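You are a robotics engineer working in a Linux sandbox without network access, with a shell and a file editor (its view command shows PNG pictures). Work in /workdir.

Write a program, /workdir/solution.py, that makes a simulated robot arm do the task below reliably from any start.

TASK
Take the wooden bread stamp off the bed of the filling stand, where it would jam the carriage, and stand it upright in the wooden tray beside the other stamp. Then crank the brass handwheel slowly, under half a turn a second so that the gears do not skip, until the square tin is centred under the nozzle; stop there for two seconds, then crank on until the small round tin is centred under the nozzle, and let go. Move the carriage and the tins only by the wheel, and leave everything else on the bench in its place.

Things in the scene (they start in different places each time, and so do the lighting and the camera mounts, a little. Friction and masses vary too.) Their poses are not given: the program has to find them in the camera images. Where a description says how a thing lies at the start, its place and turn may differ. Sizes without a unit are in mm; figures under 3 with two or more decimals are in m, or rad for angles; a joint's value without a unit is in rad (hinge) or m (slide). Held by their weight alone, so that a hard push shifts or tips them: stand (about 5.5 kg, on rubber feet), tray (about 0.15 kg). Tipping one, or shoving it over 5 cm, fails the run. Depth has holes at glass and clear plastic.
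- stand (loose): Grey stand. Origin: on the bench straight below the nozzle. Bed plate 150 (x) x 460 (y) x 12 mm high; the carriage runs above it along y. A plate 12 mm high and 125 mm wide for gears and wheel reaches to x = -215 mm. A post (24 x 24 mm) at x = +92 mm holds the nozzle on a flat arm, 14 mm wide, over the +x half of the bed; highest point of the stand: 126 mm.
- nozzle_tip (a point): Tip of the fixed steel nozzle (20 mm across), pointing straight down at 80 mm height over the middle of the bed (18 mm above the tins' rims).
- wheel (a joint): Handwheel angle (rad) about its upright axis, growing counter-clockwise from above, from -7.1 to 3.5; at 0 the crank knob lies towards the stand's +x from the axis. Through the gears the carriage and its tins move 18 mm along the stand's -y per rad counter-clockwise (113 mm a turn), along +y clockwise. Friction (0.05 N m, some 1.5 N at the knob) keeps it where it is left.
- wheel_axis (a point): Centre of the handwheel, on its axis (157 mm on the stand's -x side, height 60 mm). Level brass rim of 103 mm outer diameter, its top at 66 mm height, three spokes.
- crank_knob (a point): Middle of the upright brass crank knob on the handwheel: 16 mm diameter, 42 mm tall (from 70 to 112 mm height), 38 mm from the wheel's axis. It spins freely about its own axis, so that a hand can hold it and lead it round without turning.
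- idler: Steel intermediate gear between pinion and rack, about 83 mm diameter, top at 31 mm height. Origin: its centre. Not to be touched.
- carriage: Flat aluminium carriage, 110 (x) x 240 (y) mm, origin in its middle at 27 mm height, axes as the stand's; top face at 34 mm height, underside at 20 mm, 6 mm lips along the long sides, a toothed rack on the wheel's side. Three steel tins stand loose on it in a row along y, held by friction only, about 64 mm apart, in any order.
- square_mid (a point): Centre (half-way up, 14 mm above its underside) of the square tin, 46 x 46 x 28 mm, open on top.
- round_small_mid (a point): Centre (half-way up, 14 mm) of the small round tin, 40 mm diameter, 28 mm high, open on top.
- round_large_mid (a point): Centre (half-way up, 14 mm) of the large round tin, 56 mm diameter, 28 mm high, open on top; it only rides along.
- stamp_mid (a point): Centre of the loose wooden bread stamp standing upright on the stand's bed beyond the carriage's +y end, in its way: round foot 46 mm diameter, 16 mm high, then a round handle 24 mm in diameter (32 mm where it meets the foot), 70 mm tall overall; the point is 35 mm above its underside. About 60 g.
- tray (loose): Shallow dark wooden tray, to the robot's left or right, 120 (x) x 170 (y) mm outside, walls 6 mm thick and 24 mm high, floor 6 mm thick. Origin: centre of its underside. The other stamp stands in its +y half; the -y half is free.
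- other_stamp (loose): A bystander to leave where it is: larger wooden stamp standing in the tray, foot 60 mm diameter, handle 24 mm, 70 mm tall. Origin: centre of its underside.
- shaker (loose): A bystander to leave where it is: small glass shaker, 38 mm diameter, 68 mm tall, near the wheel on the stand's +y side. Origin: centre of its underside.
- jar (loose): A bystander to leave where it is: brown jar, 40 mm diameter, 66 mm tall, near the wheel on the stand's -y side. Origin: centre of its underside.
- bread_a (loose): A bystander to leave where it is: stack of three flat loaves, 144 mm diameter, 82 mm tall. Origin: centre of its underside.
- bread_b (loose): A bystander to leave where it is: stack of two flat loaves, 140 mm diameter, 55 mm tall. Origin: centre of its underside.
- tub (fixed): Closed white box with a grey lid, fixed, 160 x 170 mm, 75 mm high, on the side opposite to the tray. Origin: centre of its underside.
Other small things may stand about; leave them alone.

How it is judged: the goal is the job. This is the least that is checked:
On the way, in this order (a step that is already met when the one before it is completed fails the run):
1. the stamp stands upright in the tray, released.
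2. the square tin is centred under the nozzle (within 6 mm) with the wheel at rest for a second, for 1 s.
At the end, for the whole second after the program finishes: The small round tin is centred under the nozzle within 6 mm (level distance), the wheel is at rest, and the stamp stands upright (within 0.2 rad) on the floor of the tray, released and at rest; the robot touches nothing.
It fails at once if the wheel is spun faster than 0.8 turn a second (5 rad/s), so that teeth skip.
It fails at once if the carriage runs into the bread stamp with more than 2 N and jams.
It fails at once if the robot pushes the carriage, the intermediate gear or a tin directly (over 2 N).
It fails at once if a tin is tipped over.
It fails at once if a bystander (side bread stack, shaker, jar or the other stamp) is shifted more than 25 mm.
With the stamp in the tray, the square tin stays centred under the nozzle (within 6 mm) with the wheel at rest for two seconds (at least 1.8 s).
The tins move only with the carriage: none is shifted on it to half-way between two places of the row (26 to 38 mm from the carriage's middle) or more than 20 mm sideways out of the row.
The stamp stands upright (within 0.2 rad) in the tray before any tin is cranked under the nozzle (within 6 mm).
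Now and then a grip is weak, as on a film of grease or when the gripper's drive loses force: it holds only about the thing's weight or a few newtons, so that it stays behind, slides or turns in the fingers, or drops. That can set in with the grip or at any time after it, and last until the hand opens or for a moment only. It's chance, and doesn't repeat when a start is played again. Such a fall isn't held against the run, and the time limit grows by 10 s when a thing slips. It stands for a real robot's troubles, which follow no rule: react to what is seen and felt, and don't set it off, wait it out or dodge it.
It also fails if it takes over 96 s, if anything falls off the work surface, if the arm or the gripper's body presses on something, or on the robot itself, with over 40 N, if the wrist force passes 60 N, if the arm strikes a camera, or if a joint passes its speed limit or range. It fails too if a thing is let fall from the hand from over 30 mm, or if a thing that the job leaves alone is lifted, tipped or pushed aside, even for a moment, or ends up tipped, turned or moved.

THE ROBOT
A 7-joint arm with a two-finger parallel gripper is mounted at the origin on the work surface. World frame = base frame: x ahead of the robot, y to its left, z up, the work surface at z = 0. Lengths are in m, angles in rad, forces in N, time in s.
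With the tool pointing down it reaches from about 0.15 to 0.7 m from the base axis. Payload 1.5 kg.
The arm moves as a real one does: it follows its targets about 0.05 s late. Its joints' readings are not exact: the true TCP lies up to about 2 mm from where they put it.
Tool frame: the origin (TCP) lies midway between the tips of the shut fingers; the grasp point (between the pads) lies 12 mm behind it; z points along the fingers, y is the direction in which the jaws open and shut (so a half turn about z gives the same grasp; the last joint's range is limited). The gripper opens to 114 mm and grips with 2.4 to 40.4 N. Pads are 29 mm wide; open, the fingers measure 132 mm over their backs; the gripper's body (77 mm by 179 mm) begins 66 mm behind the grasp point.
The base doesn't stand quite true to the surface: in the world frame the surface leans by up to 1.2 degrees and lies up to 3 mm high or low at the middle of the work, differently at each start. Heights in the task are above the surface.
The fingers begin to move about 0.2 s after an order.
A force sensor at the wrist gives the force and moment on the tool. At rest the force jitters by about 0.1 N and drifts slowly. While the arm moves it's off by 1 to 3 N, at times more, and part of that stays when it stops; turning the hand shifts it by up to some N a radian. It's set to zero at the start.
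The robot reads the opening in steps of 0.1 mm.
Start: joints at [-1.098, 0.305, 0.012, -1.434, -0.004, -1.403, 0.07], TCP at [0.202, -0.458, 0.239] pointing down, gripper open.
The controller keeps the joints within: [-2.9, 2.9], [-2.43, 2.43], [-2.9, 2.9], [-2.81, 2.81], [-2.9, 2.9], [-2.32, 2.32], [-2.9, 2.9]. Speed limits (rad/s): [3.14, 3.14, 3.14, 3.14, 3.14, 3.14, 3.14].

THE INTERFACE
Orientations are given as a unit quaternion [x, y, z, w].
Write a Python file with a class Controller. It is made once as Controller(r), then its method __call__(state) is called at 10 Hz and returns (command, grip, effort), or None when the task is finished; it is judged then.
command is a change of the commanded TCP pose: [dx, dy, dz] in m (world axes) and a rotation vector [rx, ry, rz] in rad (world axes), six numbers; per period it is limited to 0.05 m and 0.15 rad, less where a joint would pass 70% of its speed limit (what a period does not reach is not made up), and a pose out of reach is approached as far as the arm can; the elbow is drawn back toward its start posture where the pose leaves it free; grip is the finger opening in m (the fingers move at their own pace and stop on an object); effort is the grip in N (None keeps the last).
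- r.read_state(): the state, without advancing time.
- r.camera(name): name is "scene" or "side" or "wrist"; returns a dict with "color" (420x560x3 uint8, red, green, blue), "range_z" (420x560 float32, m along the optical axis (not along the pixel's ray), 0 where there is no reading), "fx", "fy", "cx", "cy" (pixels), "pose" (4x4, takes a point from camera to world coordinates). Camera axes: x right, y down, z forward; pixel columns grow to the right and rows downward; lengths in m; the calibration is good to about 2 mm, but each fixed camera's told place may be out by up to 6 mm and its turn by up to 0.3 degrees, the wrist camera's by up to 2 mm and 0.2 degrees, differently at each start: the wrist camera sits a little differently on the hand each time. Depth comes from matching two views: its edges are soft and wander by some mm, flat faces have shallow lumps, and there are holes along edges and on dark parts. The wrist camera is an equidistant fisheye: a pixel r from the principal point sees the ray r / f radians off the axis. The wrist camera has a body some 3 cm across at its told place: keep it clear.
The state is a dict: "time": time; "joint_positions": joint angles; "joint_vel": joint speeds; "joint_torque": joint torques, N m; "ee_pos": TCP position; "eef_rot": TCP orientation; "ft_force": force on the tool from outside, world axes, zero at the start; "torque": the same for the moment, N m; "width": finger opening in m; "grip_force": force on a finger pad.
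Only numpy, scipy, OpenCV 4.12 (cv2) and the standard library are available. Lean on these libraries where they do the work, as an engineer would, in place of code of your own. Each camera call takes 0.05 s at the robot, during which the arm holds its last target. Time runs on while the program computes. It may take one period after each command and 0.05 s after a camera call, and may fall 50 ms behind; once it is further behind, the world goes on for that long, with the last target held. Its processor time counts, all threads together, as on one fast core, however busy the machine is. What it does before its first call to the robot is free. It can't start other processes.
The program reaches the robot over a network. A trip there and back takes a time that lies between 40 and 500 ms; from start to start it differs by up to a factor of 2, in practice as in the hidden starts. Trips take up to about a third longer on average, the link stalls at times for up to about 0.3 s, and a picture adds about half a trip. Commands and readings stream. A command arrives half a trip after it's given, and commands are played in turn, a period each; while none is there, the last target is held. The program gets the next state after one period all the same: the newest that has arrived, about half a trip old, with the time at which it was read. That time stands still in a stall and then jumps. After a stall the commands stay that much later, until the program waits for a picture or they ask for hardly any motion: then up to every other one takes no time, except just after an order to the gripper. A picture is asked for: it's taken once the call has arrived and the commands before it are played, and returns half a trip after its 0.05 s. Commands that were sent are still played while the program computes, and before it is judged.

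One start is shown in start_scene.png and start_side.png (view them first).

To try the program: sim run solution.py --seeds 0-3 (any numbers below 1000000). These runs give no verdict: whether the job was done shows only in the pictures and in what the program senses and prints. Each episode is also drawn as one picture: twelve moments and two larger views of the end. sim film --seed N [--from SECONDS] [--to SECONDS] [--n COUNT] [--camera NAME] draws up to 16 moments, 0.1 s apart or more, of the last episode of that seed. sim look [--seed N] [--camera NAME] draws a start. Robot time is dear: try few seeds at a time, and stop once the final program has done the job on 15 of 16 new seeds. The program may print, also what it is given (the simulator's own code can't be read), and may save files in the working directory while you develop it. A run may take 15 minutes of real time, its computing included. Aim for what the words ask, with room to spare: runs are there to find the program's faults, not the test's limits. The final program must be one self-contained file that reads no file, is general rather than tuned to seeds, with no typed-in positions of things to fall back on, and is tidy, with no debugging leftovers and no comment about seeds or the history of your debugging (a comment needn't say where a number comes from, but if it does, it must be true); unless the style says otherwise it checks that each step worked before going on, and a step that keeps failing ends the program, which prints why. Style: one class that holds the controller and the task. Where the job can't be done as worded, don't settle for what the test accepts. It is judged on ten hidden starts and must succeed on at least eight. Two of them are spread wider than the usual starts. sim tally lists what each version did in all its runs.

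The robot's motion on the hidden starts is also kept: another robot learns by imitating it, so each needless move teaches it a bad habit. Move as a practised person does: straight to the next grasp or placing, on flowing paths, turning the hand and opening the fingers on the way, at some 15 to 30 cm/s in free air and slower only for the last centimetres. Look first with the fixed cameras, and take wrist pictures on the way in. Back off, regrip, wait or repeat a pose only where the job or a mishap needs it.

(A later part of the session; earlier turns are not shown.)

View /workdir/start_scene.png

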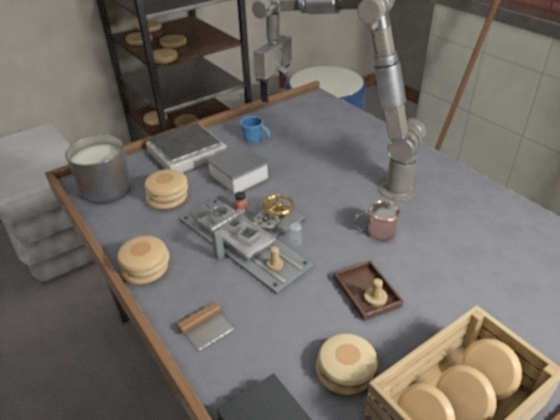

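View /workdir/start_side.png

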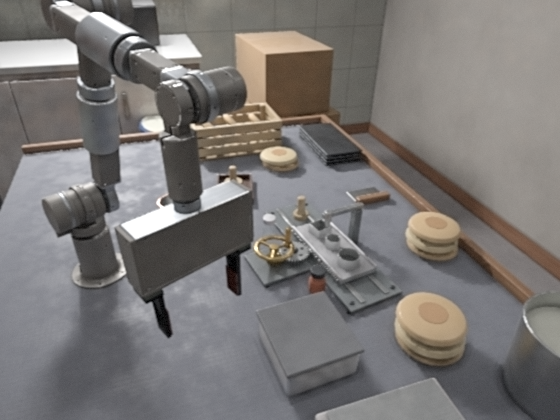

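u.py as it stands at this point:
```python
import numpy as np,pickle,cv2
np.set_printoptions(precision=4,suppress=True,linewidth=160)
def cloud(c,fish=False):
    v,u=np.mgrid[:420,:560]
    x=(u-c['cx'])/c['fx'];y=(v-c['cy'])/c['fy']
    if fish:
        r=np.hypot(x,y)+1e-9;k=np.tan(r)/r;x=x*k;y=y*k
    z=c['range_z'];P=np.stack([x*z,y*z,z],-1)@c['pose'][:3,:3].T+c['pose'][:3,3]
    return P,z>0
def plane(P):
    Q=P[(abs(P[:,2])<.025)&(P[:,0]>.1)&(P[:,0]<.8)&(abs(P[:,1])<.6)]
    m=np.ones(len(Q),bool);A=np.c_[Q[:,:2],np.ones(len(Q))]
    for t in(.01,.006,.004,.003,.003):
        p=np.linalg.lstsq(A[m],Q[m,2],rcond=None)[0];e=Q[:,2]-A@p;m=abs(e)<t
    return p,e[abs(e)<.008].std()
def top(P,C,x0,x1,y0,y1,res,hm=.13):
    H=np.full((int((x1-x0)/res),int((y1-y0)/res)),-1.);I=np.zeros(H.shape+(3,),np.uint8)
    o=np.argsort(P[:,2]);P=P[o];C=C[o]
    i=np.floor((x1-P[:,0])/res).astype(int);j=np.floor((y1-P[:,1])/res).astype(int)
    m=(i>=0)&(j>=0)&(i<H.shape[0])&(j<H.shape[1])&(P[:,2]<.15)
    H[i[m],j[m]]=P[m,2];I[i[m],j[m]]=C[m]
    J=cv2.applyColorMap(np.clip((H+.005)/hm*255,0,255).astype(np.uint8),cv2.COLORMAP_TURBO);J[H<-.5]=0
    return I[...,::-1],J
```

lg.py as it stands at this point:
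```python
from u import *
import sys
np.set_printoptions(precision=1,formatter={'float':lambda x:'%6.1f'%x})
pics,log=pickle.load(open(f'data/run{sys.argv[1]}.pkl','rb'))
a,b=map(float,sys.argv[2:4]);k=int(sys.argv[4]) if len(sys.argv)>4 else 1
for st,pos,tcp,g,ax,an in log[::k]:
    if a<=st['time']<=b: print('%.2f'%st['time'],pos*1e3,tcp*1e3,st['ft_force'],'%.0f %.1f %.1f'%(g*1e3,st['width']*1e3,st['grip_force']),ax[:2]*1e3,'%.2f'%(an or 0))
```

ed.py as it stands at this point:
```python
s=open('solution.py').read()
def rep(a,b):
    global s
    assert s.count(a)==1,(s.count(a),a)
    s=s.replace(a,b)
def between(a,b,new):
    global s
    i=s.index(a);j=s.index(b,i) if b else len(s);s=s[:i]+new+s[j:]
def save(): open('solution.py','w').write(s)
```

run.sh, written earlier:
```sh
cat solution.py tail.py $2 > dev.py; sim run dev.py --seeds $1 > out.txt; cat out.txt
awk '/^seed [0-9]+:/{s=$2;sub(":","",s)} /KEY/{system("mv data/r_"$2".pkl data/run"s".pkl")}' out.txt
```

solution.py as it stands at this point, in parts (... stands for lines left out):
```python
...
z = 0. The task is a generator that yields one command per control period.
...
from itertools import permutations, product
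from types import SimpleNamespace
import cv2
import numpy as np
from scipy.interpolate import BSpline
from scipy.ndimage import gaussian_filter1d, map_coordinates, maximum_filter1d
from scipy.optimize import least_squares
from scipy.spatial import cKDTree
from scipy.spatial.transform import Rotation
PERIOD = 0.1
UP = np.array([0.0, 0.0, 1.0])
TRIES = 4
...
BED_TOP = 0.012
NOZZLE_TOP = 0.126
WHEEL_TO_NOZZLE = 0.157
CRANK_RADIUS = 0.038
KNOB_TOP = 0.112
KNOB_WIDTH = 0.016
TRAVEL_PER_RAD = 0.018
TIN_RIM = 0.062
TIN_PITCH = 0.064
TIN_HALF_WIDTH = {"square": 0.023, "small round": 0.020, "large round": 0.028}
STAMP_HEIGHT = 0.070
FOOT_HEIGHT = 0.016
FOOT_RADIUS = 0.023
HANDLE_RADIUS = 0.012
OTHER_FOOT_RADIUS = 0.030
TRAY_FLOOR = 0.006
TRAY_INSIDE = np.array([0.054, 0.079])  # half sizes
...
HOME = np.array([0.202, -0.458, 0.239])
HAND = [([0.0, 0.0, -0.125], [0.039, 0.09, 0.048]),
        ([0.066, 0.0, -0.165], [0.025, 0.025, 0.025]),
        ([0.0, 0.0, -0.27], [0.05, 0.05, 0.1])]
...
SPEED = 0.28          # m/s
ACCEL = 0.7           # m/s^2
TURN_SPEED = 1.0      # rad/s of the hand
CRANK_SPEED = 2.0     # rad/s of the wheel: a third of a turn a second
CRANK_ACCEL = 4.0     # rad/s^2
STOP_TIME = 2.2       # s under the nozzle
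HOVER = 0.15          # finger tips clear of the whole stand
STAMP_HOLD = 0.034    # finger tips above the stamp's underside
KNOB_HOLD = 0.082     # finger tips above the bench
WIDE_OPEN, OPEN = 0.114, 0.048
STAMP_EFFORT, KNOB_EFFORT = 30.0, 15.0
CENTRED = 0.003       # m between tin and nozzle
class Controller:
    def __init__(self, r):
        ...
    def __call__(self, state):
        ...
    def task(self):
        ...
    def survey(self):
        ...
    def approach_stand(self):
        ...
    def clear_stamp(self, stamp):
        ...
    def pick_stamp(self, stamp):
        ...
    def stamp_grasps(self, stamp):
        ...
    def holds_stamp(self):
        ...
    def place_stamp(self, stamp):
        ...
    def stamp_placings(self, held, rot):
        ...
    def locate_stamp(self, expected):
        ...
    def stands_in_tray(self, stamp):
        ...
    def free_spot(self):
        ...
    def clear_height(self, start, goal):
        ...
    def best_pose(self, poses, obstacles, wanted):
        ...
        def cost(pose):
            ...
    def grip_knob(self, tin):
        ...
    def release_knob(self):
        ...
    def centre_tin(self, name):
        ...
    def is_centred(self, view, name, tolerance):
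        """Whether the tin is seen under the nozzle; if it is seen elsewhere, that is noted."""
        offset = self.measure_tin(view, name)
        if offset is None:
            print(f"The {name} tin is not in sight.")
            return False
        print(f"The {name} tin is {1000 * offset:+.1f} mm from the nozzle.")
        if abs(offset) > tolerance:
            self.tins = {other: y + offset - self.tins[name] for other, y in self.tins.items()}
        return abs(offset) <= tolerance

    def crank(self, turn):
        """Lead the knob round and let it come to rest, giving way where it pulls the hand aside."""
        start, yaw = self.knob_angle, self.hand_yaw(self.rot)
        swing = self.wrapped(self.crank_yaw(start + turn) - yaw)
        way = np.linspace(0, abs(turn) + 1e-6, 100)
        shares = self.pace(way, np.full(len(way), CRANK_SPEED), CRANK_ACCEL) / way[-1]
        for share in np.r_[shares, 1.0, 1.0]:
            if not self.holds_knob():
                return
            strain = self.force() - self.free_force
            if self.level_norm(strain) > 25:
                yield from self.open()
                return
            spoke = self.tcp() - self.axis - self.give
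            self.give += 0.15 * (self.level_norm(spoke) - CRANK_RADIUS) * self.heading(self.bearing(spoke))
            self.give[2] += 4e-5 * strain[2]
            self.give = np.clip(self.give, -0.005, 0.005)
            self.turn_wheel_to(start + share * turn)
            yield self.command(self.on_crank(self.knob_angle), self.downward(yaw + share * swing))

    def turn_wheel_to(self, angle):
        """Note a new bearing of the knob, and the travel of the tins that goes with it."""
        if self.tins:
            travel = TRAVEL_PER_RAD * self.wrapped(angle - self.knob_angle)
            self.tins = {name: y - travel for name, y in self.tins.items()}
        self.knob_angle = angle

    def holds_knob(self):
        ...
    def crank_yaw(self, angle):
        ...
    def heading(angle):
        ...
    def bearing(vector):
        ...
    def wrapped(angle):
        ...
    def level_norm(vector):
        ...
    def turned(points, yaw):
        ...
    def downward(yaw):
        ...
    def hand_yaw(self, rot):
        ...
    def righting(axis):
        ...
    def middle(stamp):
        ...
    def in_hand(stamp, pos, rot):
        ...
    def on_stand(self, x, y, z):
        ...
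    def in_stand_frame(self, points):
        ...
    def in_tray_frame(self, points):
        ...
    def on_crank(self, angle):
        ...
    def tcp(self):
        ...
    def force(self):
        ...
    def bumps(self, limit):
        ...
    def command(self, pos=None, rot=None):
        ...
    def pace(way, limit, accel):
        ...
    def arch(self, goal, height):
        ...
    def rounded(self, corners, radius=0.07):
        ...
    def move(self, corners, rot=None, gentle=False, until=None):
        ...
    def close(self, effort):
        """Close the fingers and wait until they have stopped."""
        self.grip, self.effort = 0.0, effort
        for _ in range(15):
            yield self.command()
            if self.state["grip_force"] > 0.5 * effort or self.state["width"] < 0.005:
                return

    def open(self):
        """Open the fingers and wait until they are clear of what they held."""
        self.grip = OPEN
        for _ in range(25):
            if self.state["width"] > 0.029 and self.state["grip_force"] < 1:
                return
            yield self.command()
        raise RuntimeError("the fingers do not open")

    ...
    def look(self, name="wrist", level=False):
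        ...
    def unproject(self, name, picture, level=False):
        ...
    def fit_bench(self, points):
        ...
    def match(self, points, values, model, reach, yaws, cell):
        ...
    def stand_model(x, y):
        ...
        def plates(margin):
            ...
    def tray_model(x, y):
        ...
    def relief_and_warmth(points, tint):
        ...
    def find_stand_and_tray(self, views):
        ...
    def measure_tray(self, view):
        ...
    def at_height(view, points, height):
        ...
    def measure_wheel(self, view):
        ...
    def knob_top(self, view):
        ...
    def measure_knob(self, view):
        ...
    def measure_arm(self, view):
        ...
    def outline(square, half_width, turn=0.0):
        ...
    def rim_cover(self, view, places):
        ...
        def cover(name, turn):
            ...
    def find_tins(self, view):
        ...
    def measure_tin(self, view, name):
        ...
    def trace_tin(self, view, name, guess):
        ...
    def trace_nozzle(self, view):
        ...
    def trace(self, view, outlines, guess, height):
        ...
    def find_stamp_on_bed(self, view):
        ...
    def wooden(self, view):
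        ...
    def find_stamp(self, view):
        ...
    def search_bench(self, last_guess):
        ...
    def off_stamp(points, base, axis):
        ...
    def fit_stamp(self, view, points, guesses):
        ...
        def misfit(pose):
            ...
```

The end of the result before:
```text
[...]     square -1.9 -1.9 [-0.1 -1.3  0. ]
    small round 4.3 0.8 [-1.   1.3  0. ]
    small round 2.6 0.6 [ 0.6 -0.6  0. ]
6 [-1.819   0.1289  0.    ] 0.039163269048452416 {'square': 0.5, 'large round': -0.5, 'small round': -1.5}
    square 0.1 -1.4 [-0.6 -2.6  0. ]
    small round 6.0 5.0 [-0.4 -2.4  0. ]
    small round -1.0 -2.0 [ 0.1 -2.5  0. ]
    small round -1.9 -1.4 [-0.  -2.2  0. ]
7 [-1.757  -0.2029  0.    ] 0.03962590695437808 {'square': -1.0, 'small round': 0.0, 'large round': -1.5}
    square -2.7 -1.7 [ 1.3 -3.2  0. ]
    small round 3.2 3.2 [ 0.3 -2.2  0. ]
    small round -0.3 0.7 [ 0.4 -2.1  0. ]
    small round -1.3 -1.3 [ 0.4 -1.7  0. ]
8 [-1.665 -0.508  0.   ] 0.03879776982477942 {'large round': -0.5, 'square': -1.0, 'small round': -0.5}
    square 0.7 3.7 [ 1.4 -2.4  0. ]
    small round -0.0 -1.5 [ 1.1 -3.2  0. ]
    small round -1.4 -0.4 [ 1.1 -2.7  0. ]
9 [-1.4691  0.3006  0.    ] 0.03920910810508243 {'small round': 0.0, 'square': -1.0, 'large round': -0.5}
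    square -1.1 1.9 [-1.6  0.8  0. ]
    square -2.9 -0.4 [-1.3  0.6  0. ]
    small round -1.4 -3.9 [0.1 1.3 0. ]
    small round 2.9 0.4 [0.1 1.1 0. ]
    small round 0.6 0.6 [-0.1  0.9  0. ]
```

```bash
cd /workdir; cat > v7.py <<'E'
from u import *
from solution import *
import sys,solution
solution.print=lambda *a:None
def ortho(c,pic,z,res=.0005):
    x,y=np.mgrid[.05:-.22:-res,.14:-.14:-res];P=c.on_stand(0,0,0)+c.turned(np.dstack([x,y,0*x+z]),c.stand_yaw)
    W=P@c.bench_turn.as_matrix().T+c.bench_origin;q=(W-pic['pose'][:3,3])@pic['pose'][:3,:3]
    r=np.hypot(q[...,0],q[...,1]);k=np.arctan2(r,q[...,2])/r
    return cv2.remap(pic['color'][...,::-1],np.float32(q[...,0]*k*pic['fx']+pic['cx']),np.float32(q[...,1]*k*pic['fy']+pic['cy']),cv2.INTER_CUBIC)
rows=[]
for s,ks in((8,(3,6,7)),(9,(3,6,8))):
    pics,log=pickle.load(open(f'data/run{s}.pkl','rb'));c=Controller(None);c.__dict__.update(pics[4][3]);v=c.unproject('wrist',pics[3][1]);c.measure_wheel(v);c.measure_arm(v);row=[]
    for k in ks:
        v=c.unproject('wrist',pics[k][1]);im=ortho(c,pics[k][1],.061);px=lambda p:(int((.14-p[1])*2000),int((.05-p[0])*2000))
        cv2.line(im,(280,0),(280,540),(0,255,0));cv2.line(im,px(c.in_stand_frame(c.axis)),px(c.in_stand_frame(c.knob_top(v))),(0,0,255));cv2.circle(im,px(c.in_stand_frame(c.axis)),103,(255,0,0));row.append(im)
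    rows.append(np.hstack(row))
cv2.imwrite('pics/a.png',np.vstack(rows))
E
python3 v7.py
```

View /workdir/pics/a.png

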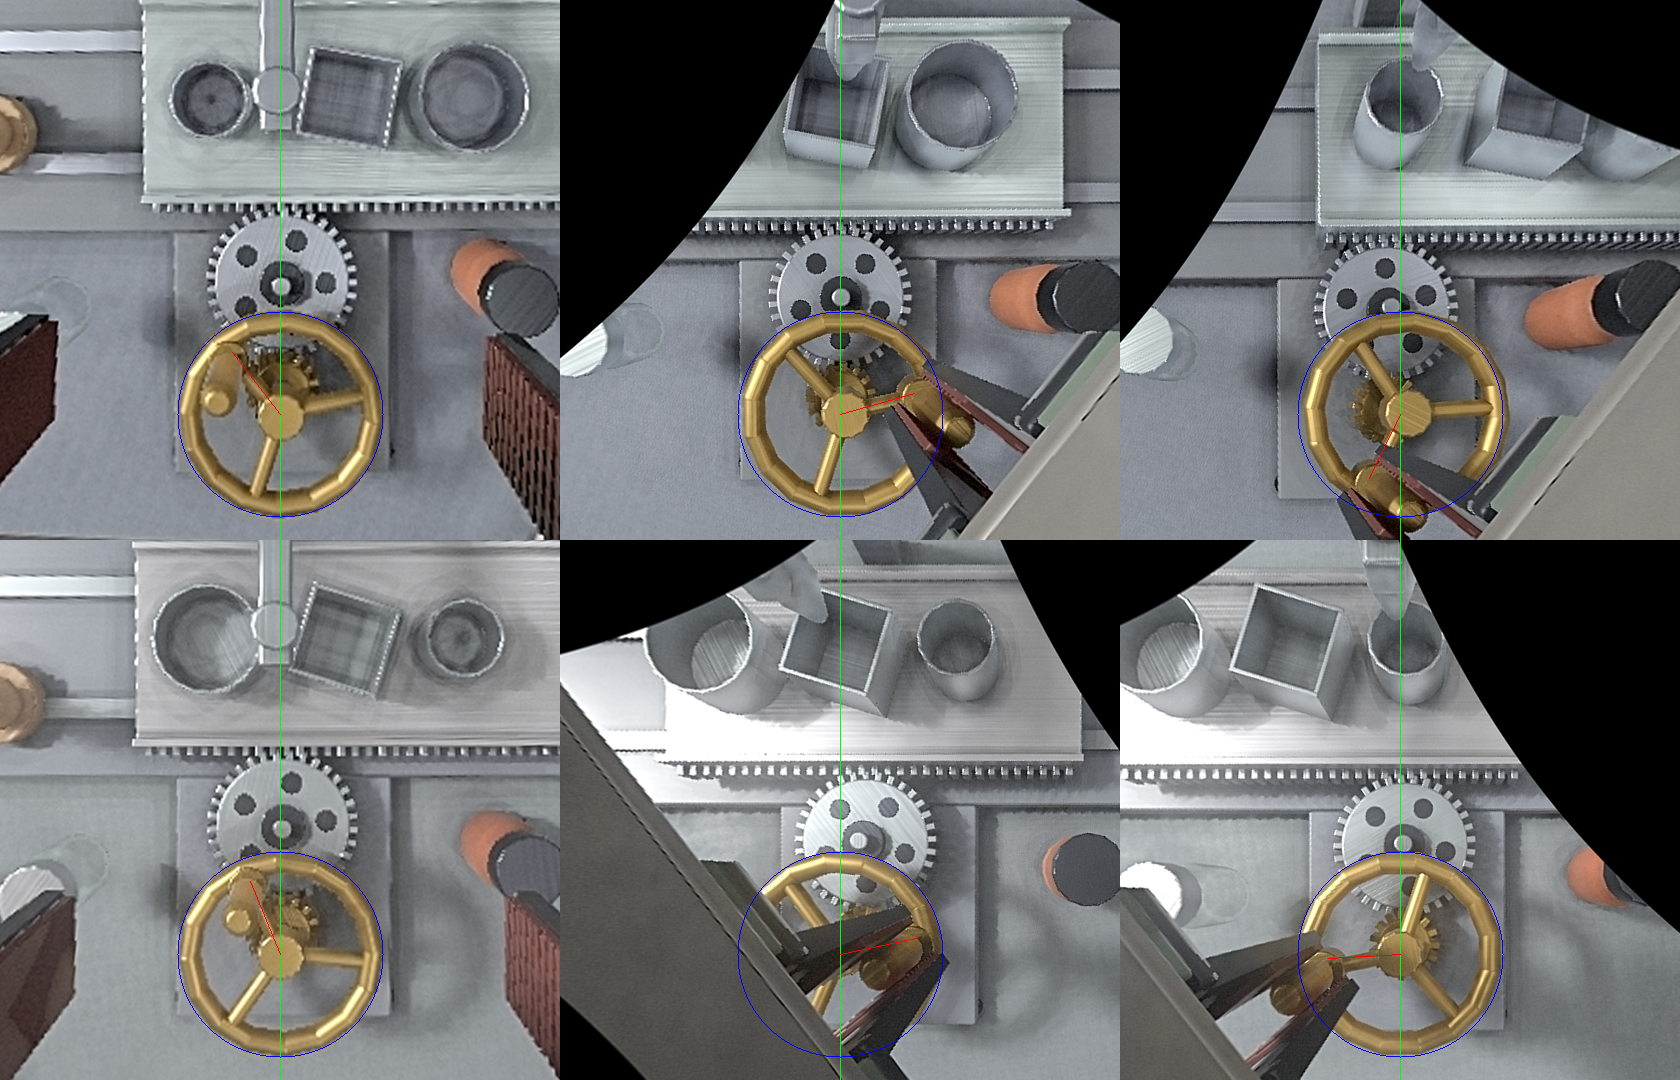

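```bash
cd /workdir; bash run.sh 8-15 | grep -vE "DBG (trace 0.062|nozzle|knob|pose|survey|look|stamp|inhand|order|check)|KEY|drawn"; python3 - <<'E'
from u import *
for s in range(8,16):
    pics,log=pickle.load(open(f'data/run{s}.pkl','rb'))
    F=np.array([l[0]['ft_force'] for l in log]);k=np.argmax(np.linalg.norm(F,axis=1));print(s,' peak',log[k][0]['time'],F[k],'give',[(p[3]['give']*1e3).round(1) for p in pics[6:-1]],'weak',[(round(l[0]['time'],1),round(l[0]['grip_force'],1)) for l in log if l[3]==0 and 0<l[0]['grip_force']<12])
E
```

```text
seed 8: ran (24.59 s, 0.73 s of it while the program computed)
  peaks (forces smoothed over 0.04 s; joint_speed as a share of its limit): {'wrist_N': 13.47, 'joint_speed': 0.47}
  printed:
    DBG trace 0.126 guess 0.0000 [4.0157 0.0005 1.     0.001 ]
    DBG tray [0.4341 0.365  0.    ] -8.881784197001252e-16 0.42859411239624023 676 [-0.0066  0.0369  0.0765]
    DBG trace 0.126 guess 0.0000 [ 3.9773 -0.0015  1.      0.002 ]
    The square tin is +2.5 mm from the nozzle.
    DBG trace 0.126 guess 0.0000 [ 3.1016 -0.0005  0.3594  0.001 ]
    The small round tin is +4.0 mm from the nozzle.
    DBG trace 0.126 guess 0.0000 [ 2.7106 -0.001   0.2188  0.001 ]
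    The small round tin is -2.0 mm from the nozzle.
    DBG trace 0.126 guess 0.0000 [ 3.9388 -0.0015  1.      0.001 ]
    The small round tin is -0.8 mm from the nozzle.
    Done.
seed 9: ran (24.52 s, 0.74 s of it while the program computed)
  peaks (forces smoothed over 0.04 s; joint_speed as a share of its limit): {'wrist_N': 8.4, 'joint_speed': 0.27}
  printed:
    DBG trace 0.126 guess 0.0000 [3.7728 0.     1.     0.0005]
    DBG tray [ 0.4323 -0.3378  0.    ] 0.2499999999999989 0.3846242427825928 139 [0.0006 0.0402 0.    ]
    DBG trace 0.126 guess 0.0000 [ 4.0092  0.      1.     -0.0005]
    The square tin is +1.5 mm from the nozzle.
    DBG trace 0.126 guess 0.0000 [ 3.619   0.0005  1.     -0.001 ]
    The small round tin is +0.5 mm from the nozzle.
    DBG trace 0.126 guess 0.0000 [ 3.651   0.0005  1.     -0.0005]
    The small round tin is +0.6 mm from the nozzle.
    Done.
seed 10: ran (23.85 s, 0.78 s of it while the program computed)
  peaks (forces smoothed over 0.04 s; joint_speed as a share of its limit): {'wrist_N': 8.45, 'joint_speed': 0.28}
  printed:
    DBG trace 0.126 guess 0.0000 [3.6216 0.0005 1.     0.001 ]
    DBG tray [0.4159 0.3716 0.    ] -0.10000000000000087 0.4170043468475342 626 [-0.0058  0.0437  0.0751]
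    DBG trace 0.126 guess 0.0000 [ 3.364  -0.0015  0.5625  0.    ]
    The square tin is -0.5 mm from the nozzle.
    DBG trace 0.126 guess 0.0000 [ 3.912  -0.0025  1.      0.    ]
    The small round tin is -1.0 mm from the nozzle.
    DBG trace 0.126 guess 0.0000 [ 4.128  -0.0025  1.      0.    ]
    The small round tin is +0.6 mm from the nozzle.
    Done.
seed 11: ran (24.22 s, 0.72 s of it while the program computed)
  peaks (forces smoothed over 0.04 s; joint_speed as a share of its limit): {'wrist_N': 9.01, 'joint_speed': 0.39}
  printed:
    DBG trace 0.126 guess 0.0000 [4.0205 0.0005 1.     0.001 ]
    DBG tray [0.3422 0.3371 0.    ] 0.049999999999999045 0.2871663570404053 418 [-0.0042  0.0352  0.0756]
    DBG trace 0.126 guess 0.0000 [ 2.7832 -0.001   0.2812  0.0005]
    The square tin is +0.5 mm from the nozzle.
    DBG trace 0.126 guess 0.0000 [ 4.2501 -0.001   1.      0.0015]
    The small round tin is -0.5 mm from the nozzle.
    DBG trace 0.126 guess 0.0000 [ 4.0212 -0.001   1.      0.0015]
    The small round tin is -0.0 mm from the nozzle.
    Done.
seed 12: ran (25.16 s, 0.77 s of it while the program computed)
  peaks (forces smoothed over 0.04 s; joint_speed as a share of its limit): {'wrist_N': 10.82, 'joint_speed': 0.46}
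  printed:
    DBG trace 0.126 guess 0.0000 [3.5452 0.0005 1.     0.001 ]
    DBG tray [ 0.3897 -0.2554  0.    ] 0.2499999999999989 0.38248878717422485 296 [0.0093 0.042  0.0758]
    DBG trace 0.126 guess 0.0000 [4.4005 0.     1.     0.0025]
    The square tin is -1.5 mm from the nozzle.
    DBG trace 0.126 guess 0.0000 [ 3.7338  0.0005  0.2656 -0.006 ]
    The small round tin is +0.0 mm from the nozzle.
    DBG trace 0.126 guess 0.0000 [4.6    0.0005 1.     0.0025]
    The small round tin is -0.7 mm from the nozzle.
    Done.
seed 13: ran (26.52 s, 0.75 s of it while the program computed)
  peaks (forces smoothed over 0.04 s; joint_speed as a share of its limit): {'wrist_N': 11.72, 'joint_speed': 0.38}
  printed:
    DBG trace 0.126 guess 0.0000 [3.7967 0.     1.     0.001 ]
    DBG tray [ 0.3188 -0.3798  0.    ] 0.2999999999999989 0.3433420658111572 372 [0.0035 0.0403 0.0748]
    DBG trace 0.126 guess 0.0000 [ 3.7568 -0.0015  0.1562 -0.0025]
    The square tin is -0.5 mm from the nozzle.
    DBG trace 0.126 guess 0.0000 [4.928  0.001  1.     0.0005]
    The small round tin is -3.5 mm from the nozzle.
    DBG trace 0.126 guess 0.0000 [5.0675 0.001  1.     0.0005]
    The small round tin is +2.5 mm from the nozzle.
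    DBG trace 0.126 guess 0.0000 [4.847  0.001  1.     0.0005]
    The small round tin is +2.3 mm from the nozzle.
    Done.
seed 14: ran (24.79 s, 0.76 s of it while the program computed)
  peaks (forces smoothed over 0.04 s; joint_speed as a share of its limit): {'wrist_N': 9.85, 'joint_speed': 0.27}
  printed:
    DBG trace 0.126 guess 0.0000 [3.6155 0.0005 1.     0.001 ]
    DBG tray [0.4221 0.3127 0.    ] -0.30000000000000077 0.35865139961242676 684 [0.0081 0.0461 0.0751]
    DBG trace 0.126 guess 0.0000 [ 3.6994 -0.001   1.      0.0005]
    The square tin is -0.5 mm from the nozzle.
    DBG trace 0.126 guess 0.0000 [ 3.9682 -0.0015  1.      0.0015]
    The small round tin is +1.0 mm from the nozzle.
    DBG trace 0.126 guess 0.0000 [ 3.8721 -0.001   1.      0.0015]
    The small round tin is +0.9 mm from the nozzle.
    Done.
seed 15: ran (26.5 s, 0.76 s of it while the program computed)
  peaks (forces smoothed over 0.04 s; joint_speed as a share of its limit): {'wrist_N': 10.73, 'joint_speed': 0.55}
  printed:
    DBG trace 0.126 guess 0.0000 [3.9595 0.001  1.     0.0005]
    DBG tray [ 0.3132 -0.3423  0.    ] 0.14999999999999897 0.392092227935791 454 [0.0036 0.0339 0.075 ]
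    DBG trace 0.126 guess 0.0000 [ 4.1903 -0.001   1.      0.003 ]
    The square tin is +0.0 mm from the nozzle.
    DBG trace 0.126 guess 0.0000 [4.8207 0.     1.     0.0025]
    The small round tin is +1.5 mm from the nozzle.
    DBG trace 0.126 guess 0.0000 [4.9368 0.0005 1.     0.002 ]
    The small round tin is +1.0 mm from the nozzle.
    Done.
8 run
8  peak 18.6667 [  7.8849  -5.2214 -10.9664] give [array([ 2.9, -0.3,  0.1]), array([ 3.3, -1. ,  0.4]), array([ 3.3, -1. ,  0.6])] weak []
9  peak 18.1667 [ 0.9871  0.2522 -8.1334] give [array([ 0.2,  0.2, -0.7]), array([ 0.5,  0.4, -1.7])] weak [(5.8, 0.1), (15.0, 1.3)]
10  peak 20.15 [ 7.7078  0.2181 -4.7451] give [array([-0.2, -3. ,  0.9]), array([ 1.3, -4. ,  0.2])] weak [(14.1, 0.9)]
11  peak 15.75 [ 4.8544  1.7941 -6.964 ] give [array([ 1.7,  0.7, -0.6]), array([3. , 0.5, 1.1])] weak [(14.1, 0.1)]
12  peak 16.1833 [ 4.3377 -1.984  -9.4471] give [array([0.2, 1. , 0.1]), array([-0.4,  0.9, -0.9])] weak []
13  peak 19.7667 [  5.8602   2.2013 -10.0757] give [array([-0.1,  1.5,  0.5]), array([0.5, 1.8, 1.7]), array([0.5, 1.8, 0.8])] weak [(15.4, 0.3)]
14  peak 15.65 [ 5.2308 -2.6558 -7.5137] give [array([ 1.7, -1.2, -0.8]), array([ 1.9, -1.5,  0.3])] weak [(6.3, 11.2), (6.4, 10.5), (6.5, 10.5), (6.6, 10.5), (6.7, 10.5), (6.8, 10.5), (6.9, 10.5), (7.0, 10.5), (7.1, 10.5), (7.2, 10.5), (7.3, 10.5), (7.4, 10.5), (7.5, 10.5), (7.6, 10.5), (7.7, 10.5), (7.8, 10.5), (8.2, 10.5), (8.3, 10.5), (8.4, 10.5), (8.6, 10.5), (8.6, 10.5), (8.7, 10.5), (8.8, 10.5), (8.9, 10.5), (9.1, 10.5), (13.2, 0.4)]
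15  peak 17.1417 [ 5.4576 -0.5586 -9.4173] give [array([-0.1, -0.5, -1. ]), array([-1. , -1. ,  0.3])] weak []
```

```bash
cd /workdir; cat > rest.py <<'E'
from u import *
import sys
for s in sys.argv[1:]:
    pics,log=pickle.load(open(f'data/run{s}.pkl','rb'));print('seed',s)
    for p in pics[6:-1]:
        t=p[2]['time'];d=p[3];c=d['axis']+d['give']
        L=[l for l in log if t-.4<l[0]['time']<t+(2.8 if p is pics[6] else .5)]
        print('  ',' '.join(('|' if 0<=l[0]['time']-t<.13 else '')+'%.1f'%(18*((np.arctan2(*(l[2]-c)[1::-1])-d['knob_angle']+np.pi)%(2*np.pi)-np.pi)) for l in L))
E
python3 rest.py 8 9 10 11 12 13 14 15; python3 lg.py 14 5 7
```

```text
seed 8
   -1.0 -1.0 -1.0 -1.0 -1.0 -1.0 -1.0 -1.0 -0.9 -0.9 -0.9 -0.9 -0.9 -0.9 -0.9 -0.9 -0.9 -0.9 -0.9 -0.9 -0.9 -0.9 -0.9 -0.9 -0.9 -0.9 -0.8 1.1
   |-3.3 -3.1 -2.9 -1.6
   -3.5 -2.1 -1.5 |-1.5 -1.5 -1.4 -0.1
seed 9
   0.2 -0.5 -0.5 -0.5 -0.6 -0.6 -0.7 -0.7 -0.7 -0.8 -0.8 -0.8 -0.8 -0.8 -0.8 -0.8 -0.7 -0.7 -0.7 -0.7 -0.7 -0.7 -0.7 -0.7 -0.5 -0.3 -0.3 -3.2
   0.4 -0.1 |-0.1 -0.1 -0.3 -0.7
seed 10
   0.0 0.3 0.3 0.3 0.4 0.4 0.4 0.4 0.4 0.4 0.4 0.4 0.4 0.5 0.5 0.5 0.5 0.5 0.5 0.5 0.5 0.5 0.5 0.5 0.6 0.5 0.5 0.0
   2.8 0.7 |0.3 -0.1 -0.1 -0.4
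seed 11
   0.9 -0.2 -0.5 -0.5 -0.5 -0.5 -0.5 -0.5 -0.5 -0.5 -0.5 -0.5 -0.5 -0.5 -0.5 -0.5 -0.5 -0.5 -0.5 -0.5 -0.5 -0.5 -0.5 -0.5 -0.5 -0.5 -0.8 -0.9 -2.8
   1.1 -0.3 |-0.4 -0.7 -1.1 -2.1
seed 12
   2.3 1.7 1.1 0.9 0.9 0.7 0.6 0.6 0.5 0.5 0.5 0.4 0.3 0.3 0.3 0.2 0.2 0.2 0.2 0.2 0.2 0.2 0.2 0.2 0.2 0.2 0.2 0.5 2.0
   -2.9 -1.4 -0.1 |-0.1 0.2 0.4 1.2
seed 13
   -0.3 -0.3 -0.3 -0.3 -0.3 -0.3 -0.3 -0.4 -0.4 -0.4 -0.4 -0.5 -0.5 -0.5 -0.5 -0.6 -0.6 -0.6 -0.6 -0.6 -0.6 -0.7 -0.7 -0.7 -1.0 -2.0 -3.8
   5.7 2.0 |1.3 0.6 -0.6 -1.6 -1.6
   -0.3 -0.3 |-0.3 |-0.3 -0.3 -0.7 -0.6
seed 14
   0.6 0.6 0.6 0.6 0.5 0.5 0.5 0.5 0.5 0.5 0.5 0.5 0.5 0.5 0.4 0.4 0.4 0.4 0.4 0.4 0.4 0.4 0.4 0.4 0.3 0.3 1.8
   -0.6 |-0.6 -0.6 -0.3 2.9
seed 15
   1.5 0.9 0.9 0.9 0.9 0.8 0.8 0.7 0.7 0.7 0.7 0.7 0.7 0.7 0.7 0.7 0.7 0.7 0.7 0.7 0.7 0.7 0.7 0.7 0.7 0.7 0.7 1.6
   -1.5 -0.7 |-0.7 -0.7 -0.6 -0.0
5.03 [ 605.3  165.3   67.1] [ 608.2  162.3  108.4] [  -1.8   -0.2   -1.4] 48 48.0 0.0 [ 470.3  -21.0] 0.43
5.12 [ 605.3  165.3   58.1] [ 607.5  160.2   87.1] [   0.8   -0.2    0.6] 48 48.0 0.0 [ 470.3  -21.0] 0.43
5.23 [ 605.3  165.3   51.9] [ 607.1  160.7   70.7] [   0.1   -0.3   -0.1] 48 48.0 0.0 [ 470.3  -21.0] 0.43
5.33 [ 605.3  165.3   47.6] [ 607.2  161.9   60.5] [  -0.2   -0.1   -0.6] 48 48.0 0.0 [ 470.3  -21.0] 0.43
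5.43 [ 605.3  165.3   45.9] [ 606.4  163.4   53.4] [  -0.7   -0.4   -0.6] 48 48.0 0.0 [ 470.3  -21.0] 0.43
5.53 [ 605.3  165.3   45.9] [ 605.8  164.8   48.6] [   0.1   -0.1   -0.5] 0 48.0 0.0 [ 470.3  -21.0] 0.43
5.63 [ 605.3  165.3   45.9] [ 605.1  166.3   46.1] [   0.1    0.1   -0.5] 0 48.0 0.0 [ 470.3  -21.0] 0.43
5.72 [ 605.3  165.3   45.9] [ 604.5  168.0   45.5] [   0.1    0.5   -0.2] 0 48.0 0.0 [ 470.3  -21.0] 0.43
5.83 [ 605.3  165.3   45.9] [ 604.1  167.9   45.2] [   0.0   -0.1   -0.1] 0 47.2 0.0 [ 470.3  -21.0] 0.43
5.92 [ 605.3  165.3   45.9] [ 603.8  166.6   44.8] [  -0.3    0.2   -0.1] 0 39.3 0.0 [ 470.3  -21.0] 0.43
6.03 [ 605.3  165.3   45.9] [ 603.5  165.2   44.4] [   0.1   -0.2    0.3] 0 28.4 0.0 [ 470.3  -21.0] 0.43
6.12 [ 605.3  165.3   49.3] [ 603.4  165.4   44.3] [   0.1    0.1   -0.5] 0 23.3 30.0 [ 470.3  -21.0] 0.43
6.22 [ 605.3  165.3   59.4] [ 603.8  165.5   44.5] [   0.4    0.1   -0.7] 0 23.3 30.0 [ 470.3  -21.0] 0.43
6.33 [ 605.3  165.3   76.1] [ 604.1  165.7   46.0] [  -0.5   -0.1   -0.7] 0 23.7 11.2 [ 470.3  -21.0] 0.43
6.43 [ 605.3  165.3   99.2] [ 603.7  165.8   51.7] [   0.3    0.2   -1.1] 0 23.7 10.5 [ 470.3  -21.0] 0.43
6.52 [ 604.6  165.8  119.2] [ 603.5  165.6   64.3] [   0.6    0.7   -1.2] 0 23.7 10.5 [ 470.3  -21.0] 0.43
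6.62 [ 600.1  168.6  131.9] [ 604.5  165.5   87.4] [   1.1    0.6   -1.4] 0 23.7 10.5 [ 470.3  -21.0] 0.43
6.73 [ 591.3  174.2  139.3] [ 605.1  164.6  111.4] [  -0.0    0.5   -0.1] 0 23.7 10.5 [ 470.3  -21.0] 0.43
6.83 [ 576.1  183.9  143.0] [ 601.6  166.2  126.4] [  -0.4    0.1   -1.7] 0 23.7 10.5 [ 470.3  -21.0] 0.43
6.93 [ 554.9  197.4  144.2] [ 595.4  171.2  137.2] [  -0.1   -0.1    0.0] 0 23.7 10.5 [ 470.3  -21.0] 0.43
```

```bash
cd /workdir; python3 - <<'E'
from ed import *
rep("in np.r_[shares, 1.0, 1.0]:","in shares:")
rep('''self.downward(yaw + share * swing))
''','''self.downward(yaw + share * swing))
        for _ in range(8):
            yield self.command()
            if abs(self.crank_lag(self.tcp())) < 0.06:
                return

    def crank_lag(self, pos):
        """Angle by which a hand at pos has yet to turn the wheel to where it was told."""
        return self.wrapped(self.knob_angle - self.bearing(pos - self.axis - self.give))
''')
rep('''            self.tins = {other: y + offset - self.tins[name] for other, y in self.tins.items()}
''','''            to_come = TRAVEL_PER_RAD * self.crank_lag(view.pos) if self.holds_knob() else 0.0
            shift = offset - to_come - self.tins[name]
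            self.tins = {other: y + shift for other, y in self.tins.items()}
''')
rep('''        for _ in range(15):
            yield self.command()
            if self.state["grip_force"] > 0.5 * effort or''','''        for _ in range(25):
            yield self.command()
            if self.state["grip_force"] > 2.0 or''')
save()
E
cat > fault.py <<'E'

_B2=Controller
class Controller(_B2):
    n=0;k=0;last=1
    def __call__(s,st):
        out=super().__call__(st)
        if out is None: return None
        c,g,e=out
        if g==0 and s.last>0: s.n+=1;s.k=0
        s.last=g
        if g==0 and (s.k or st['grip_force']>2): s.k+=1
        key=int(abs(s.r.pics[0][1]['pose'][0,3])*1e6)
        if s.n==1 and DROP<=s.k<DROP+3 and g==0: g=.034
        if e==KNOB_EFFORT and g==0:
            s.kn=getattr(s,'kn',s.n)
            if s.n==s.kn and KNOB<=s.k<KNOB+5: g=.06
        return c,g,e
E
f(){ (cat fault.py; echo "DROP=$2;KNOB=$3")>f2.py; bash run.sh $1 f2.py | grep -vE "DBG (trace|nozzle|knob|survey|order|check)|KEY|^1 run"; }
f 10 12 12; f 11 4 20; f 14 9 8
```

```text
seed 10: ran (24.03 s, 1.62 s of it while the program computed)
  peaks (forces smoothed over 0.04 s; joint_speed as a share of its limit): {'wrist_N': 22.07, 'joint_speed': 0.44}
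  printed:
    DBG look 3.6 [-0.0024  0.003   0.0009] 0.010492472942458649
    DBG stamp fit [0.6319 0.2233 0.0123] [ 0.0133 -0.0032  0.9999] 0.94
    DBG pose [4.2 1.5 1.2 0.9 0.6 0.3 0.  0.3 0.6 0.9 1.2 1.5 1.8]
    DBG pose [12.4 14.4 10.1  5.8  1.6  1.2  0.8  0.4  0.   0.4  0.8  1.2  1.6  2.   3.7  8.  12.4]
    DBG look 8.7 [-0.0006  0.0013  0.0003] 0.00630664703163308
    DBG look 9.1 [-0.0014 -0.0012 -0.0034] 0.007680657383897725
    DBG stamp fit [0.4039 0.3486 0.0305] [0.1819 0.0598 0.9815] 0.3828125
    DBG stamp fit [0.4193 0.3336 0.0326] [-0.7509  0.6176 -0.2341] 0.9270833333333334
    DBG look 9.9 [-0.0026  0.0053  0.0001] 0.008915773946040751
    DBG stamp fit [0.372 0.367 0.005] [ 0.6832 -0.4291  0.5909] 0.6198347107438017
    DBG stamp fit [0.4189 0.3324 0.0323] [-0.7393  0.6325 -0.2309] 0.9614325068870524
    The stamp is not standing in the tray: taking it again.
    DBG pose [9.8 9.8 9.7 8.8 8.9 8.9]
    DBG look 14.7 [-0.0018  0.     -0.001 ] 0.009273577113166846
    DBG stamp fit [0.3835 0.3676 0.0055] [ 0.6585 -0.4878  0.5731] 0.6174142480211082
    DBG stamp fit [0.4313 0.3321 0.0317] [-0.7827  0.5834 -0.217 ] 0.9656992084432717
    DBG look 15.0 [-0.001   0.0007 -0.0005] 0.006894708199983508
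    DBG stamp fit [0.3836 0.3673 0.0052] [ 0.6571 -0.4797  0.5814] 0.6200527704485488
    DBG stamp fit [0.4316 0.3325 0.0318] [-0.7898  0.5725 -0.22  ] 0.9762532981530343
    The stamp is not standing in the tray: taking it again.
    DBG pose [11.2 11.2 11.2  8.6  8.8  8.9]
    DBG look 18.5 [-0.0013  0.0004 -0.    ] 0.006412556044718731
    DBG stamp fit [0.3943 0.3639 0.0055] [ 0.658  -0.4784  0.5815] 0.6075268817204301
    DBG stamp fit [0.4422 0.3305 0.0319] [-0.8211  0.526  -0.2216] 0.967741935483871
    DBG look 18.8 [-0.0005  0.0008  0.0007] 0.0043504398985963
    DBG stamp fit [0.3936 0.3632 0.0049] [ 0.6682 -0.4552  0.5885] 0.5909090909090909
    DBG stamp fit [0.4419 0.331  0.032 ] [-0.8195  0.5261 -0.2271] 0.9438502673796791
    The stamp is not standing in the tray: taking it again.
    DBG pose [9.7 9.7 9.7 7.1 7.2 7.4]
    DBG look 22.2 [-0.0008  0.0005  0.0008] 0.005608987144660546
    DBG stamp fit [0.4034 0.3593 0.0055] [ 0.6936 -0.4241  0.5822] 0.5893333333333334
    DBG stamp fit [0.4537 0.3292 0.0321] [-0.851   0.4757 -0.2226] 0.9546666666666667
    DBG look 22.5 [-0.0003  0.0005  0.0002] 0.005030129690865134
    DBG stamp fit [0.4027 0.3569 0.0056] [ 0.7133 -0.3808  0.5884] 0.5893333333333334
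    DBG stamp fit [0.4535 0.3294 0.0322] [-0.8555  0.4671 -0.2236] 0.968
    The stamp is not standing in the tray: taking it again.
    Stopped at 22.0 s: the stamp could not be stood in the tray
seed 10 drawn, picture: /workdir/pics/film_30_10.png
seed 11: ran (29.42 s, 1.07 s of it while the program computed)
  peaks (forces smoothed over 0.04 s; joint_speed as a share of its limit): {'wrist_N': 8.23, 'joint_speed': 0.38}
  printed:
    DBG look 3.6 [-0.003   0.0027  0.0006] 0.00802113163494143
    DBG stamp fit [0.5557 0.2251 0.0119] [0.0029 0.0123 0.9999] 0.9166666666666666
    DBG pose [3.2 1.5 1.2 0.9 0.6 0.3 0.  0.3 0.6 0.9 1.2 1.5 1.8]
    DBG pose [14.5 12.3  8.   3.7  1.6  1.2  0.8  0.4  0.1  0.4  0.8  1.2  1.6  2.   5.8 10.2 14.5]
    The stamp slipped out of the fingers.
    DBG look 8.7 [-0.0006 -0.0026 -0.0004] 0.011609203802890494
    DBG stamp fit [0.5663 0.2479 0.0128] [-0.0033  0.0001  1.    ] 0.9354838709677419
    DBG stamp fit [0.5663 0.2479 0.0128] [-0.0033  0.0001  1.    ] 0.9354838709677419
    DBG look 9.5 [ 0.0001 -0.0016 -0.0006] 0.011666122632902783
    DBG stamp fit [0.5663 0.2488 0.013 ] [-0.0159 -0.0086  0.9998] 0.9540540540540541
    DBG stamp fit [0.5663 0.2488 0.013 ] [-0.0159 -0.0086  0.9998] 0.9540540540540541
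    The stamp is not standing in the tray: taking it again.
    DBG pose [3.8 1.8 1.5 1.2 0.9 0.6 0.3 0.  0.3 0.6 0.9 1.2 1.5]
    DBG pose [14.5 12.3  8.   3.7  1.6  1.2  0.8  0.4  0.   0.4  0.8  1.2  1.6  2.   5.8 10.2 14.5]
    DBG look 13.4 [ 0.0033  0.001  -0.0001] 0.010323206259649062
    DBG tray [0.3422 0.3369 0.    ] 0.049999999999999045 0.29152345657348633 378 [-0.0042  0.0355  0.0756]
    DBG stamp fit [0.3438 0.3019 0.1769] [-0.0201 -0.024   0.9995] 0.9787234042553191
    DBG inhand namespace(base=array([ 0.0024, -0.0006,  0.0334]), axis=array([-0.022 ,  0.0125, -0.9997]))
    DBG pose [14.5 12.3  8.   3.7  1.6  1.2  0.8  0.4  0.   0.4  0.8  1.2  1.6  2.   5.9 10.2 14.5]
    DBG look 16.5 [-0.0005  0.0003 -0.0031] 0.0071327254568577135
    DBG stamp fit [0.3435 0.2992 0.0062] [-0.0129 -0.0076  0.9999] 0.9521276595744681
    DBG look 21.3 [ 0.0004  0.0015 -0.0006] 0.008782850045067021
    The square tin is +0.5 mm from the nozzle.
    DBG look 26.6 [ 0.0002 -0.0002 -0.0012] 0.008374497013141772
    The small round tin is -0.5 mm from the nozzle.
    DBG look 28.0 [-0.0014  0.0001 -0.0016] 0.0064195636515907975
    The small round tin is -0.3 mm from the nozzle.
    Done.
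seed 11 drawn, picture: /workdir/pics/film_31_11.png
seed 14: ran (38.32 s, 1.17 s of it while the program computed)
  peaks (forces smoothed over 0.04 s; joint_speed as a share of its limit): {'wrist_N': 10.59, 'joint_speed': 0.44}
  printed:
    DBG look 3.4 [-0.0029  0.0032  0.0007] 0.008726055455184751
    DBG stamp fit [0.6053 0.1643 0.0122] [-0.0015  0.0265  0.9996] 0.9394812680115274
    DBG pose [1.8 1.5 1.2 0.9 0.6 0.3 0.  0.3 0.6 0.9 1.2 1.5 1.8]
    DBG pose [14.5 12.3  7.9  3.6  1.6  1.2  0.8  0.4  0.   0.4  0.8  1.2  1.6  2.   5.9 10.2 14.5]
    The stamp slipped out of the fingers.
    DBG look 8.1 [-0.0023  0.0009 -0.0032] 0.006442034975503618
    DBG stamp fit [ 0.5241  0.2963 -0.0247] [-0.2803 -0.2012  0.9386] 0.25326370757180156
    DBG stamp fit [0.5236 0.2699 0.0221] [-0.7442  0.6168  0.2564] 0.9451697127937336
    DBG look 9.1 [ 0.0002 -0.0003  0.0012] 0.014909167076089221
    DBG stamp fit [ 0.5221  0.2926 -0.0273] [-0.1777 -0.0509  0.9828] 0.2394736842105263
    DBG stamp fit [0.5272 0.2755 0.0226] [-0.7801  0.574   0.2489] 0.9368421052631579
    The stamp is not standing in the tray: taking it again.
    DBG pose [ 7.5  8.7 10.1  6.2  7.5  8.9]
    DBG pose [17.2 14.8  9.9  4.6  1.7  1.4  1.1  0.9  0.8  2.1  3.1  2.   1.7  2.1  7.3 12.5 17.2]
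    DBG look 16.9 [ 0.0009  0.0011 -0.0021] 0.006571315558021402
    DBG tray [0.414  0.3087 0.    ] -0.30000000000000077 0.4304337501525879 1175 [0.0169 0.0502 0.0767]
    DBG stamp fit [0.4177 0.2875 0.0995] [ 0.0041 -0.0268  0.9996] 0.9689119170984456
    DBG inhand namespace(base=array([ 0.0406, -0.0019,  0.0312]), axis=array([-0.7345,  0.031 , -0.678 ]))
    DBG pose [17.1 14.9 10.   4.6  1.6  1.2  0.8  0.4  1.2  1.9  2.1  3.6  1.6  2.   7.2 12.4 17.1]
    DBG look 20.8 [-0.0003 -0.0007 -0.0025] 0.010316002255722823
    DBG stamp fit [0.4035 0.2802 0.0053] [-0.0104  0.0077  0.9999] 0.92
    The knob slipped: gripping it again.
    DBG look 25.7 [-0.0015  0.0003 -0.0018] 0.007426483960516094
    The square tin is -69.4 mm from the nozzle.
    DBG look 30.6 [-0.0003 -0.0004  0.0007] 0.009335595683099619
    The square tin is -1.5 mm from the nozzle.
    DBG look 35.5 [-0.0009 -0.0003 -0.0012] 0.008019666174197493
    The small round tin is +0.0 mm from the nozzle.
    DBG look 36.9 [-0.0004 -0.0001 -0.0022] 0.009166669424139842
    The small round tin is -0.8 mm from the nozzle.
    Done.
seed 14 drawn, picture: /workdir/pics/film_32_14.png
```

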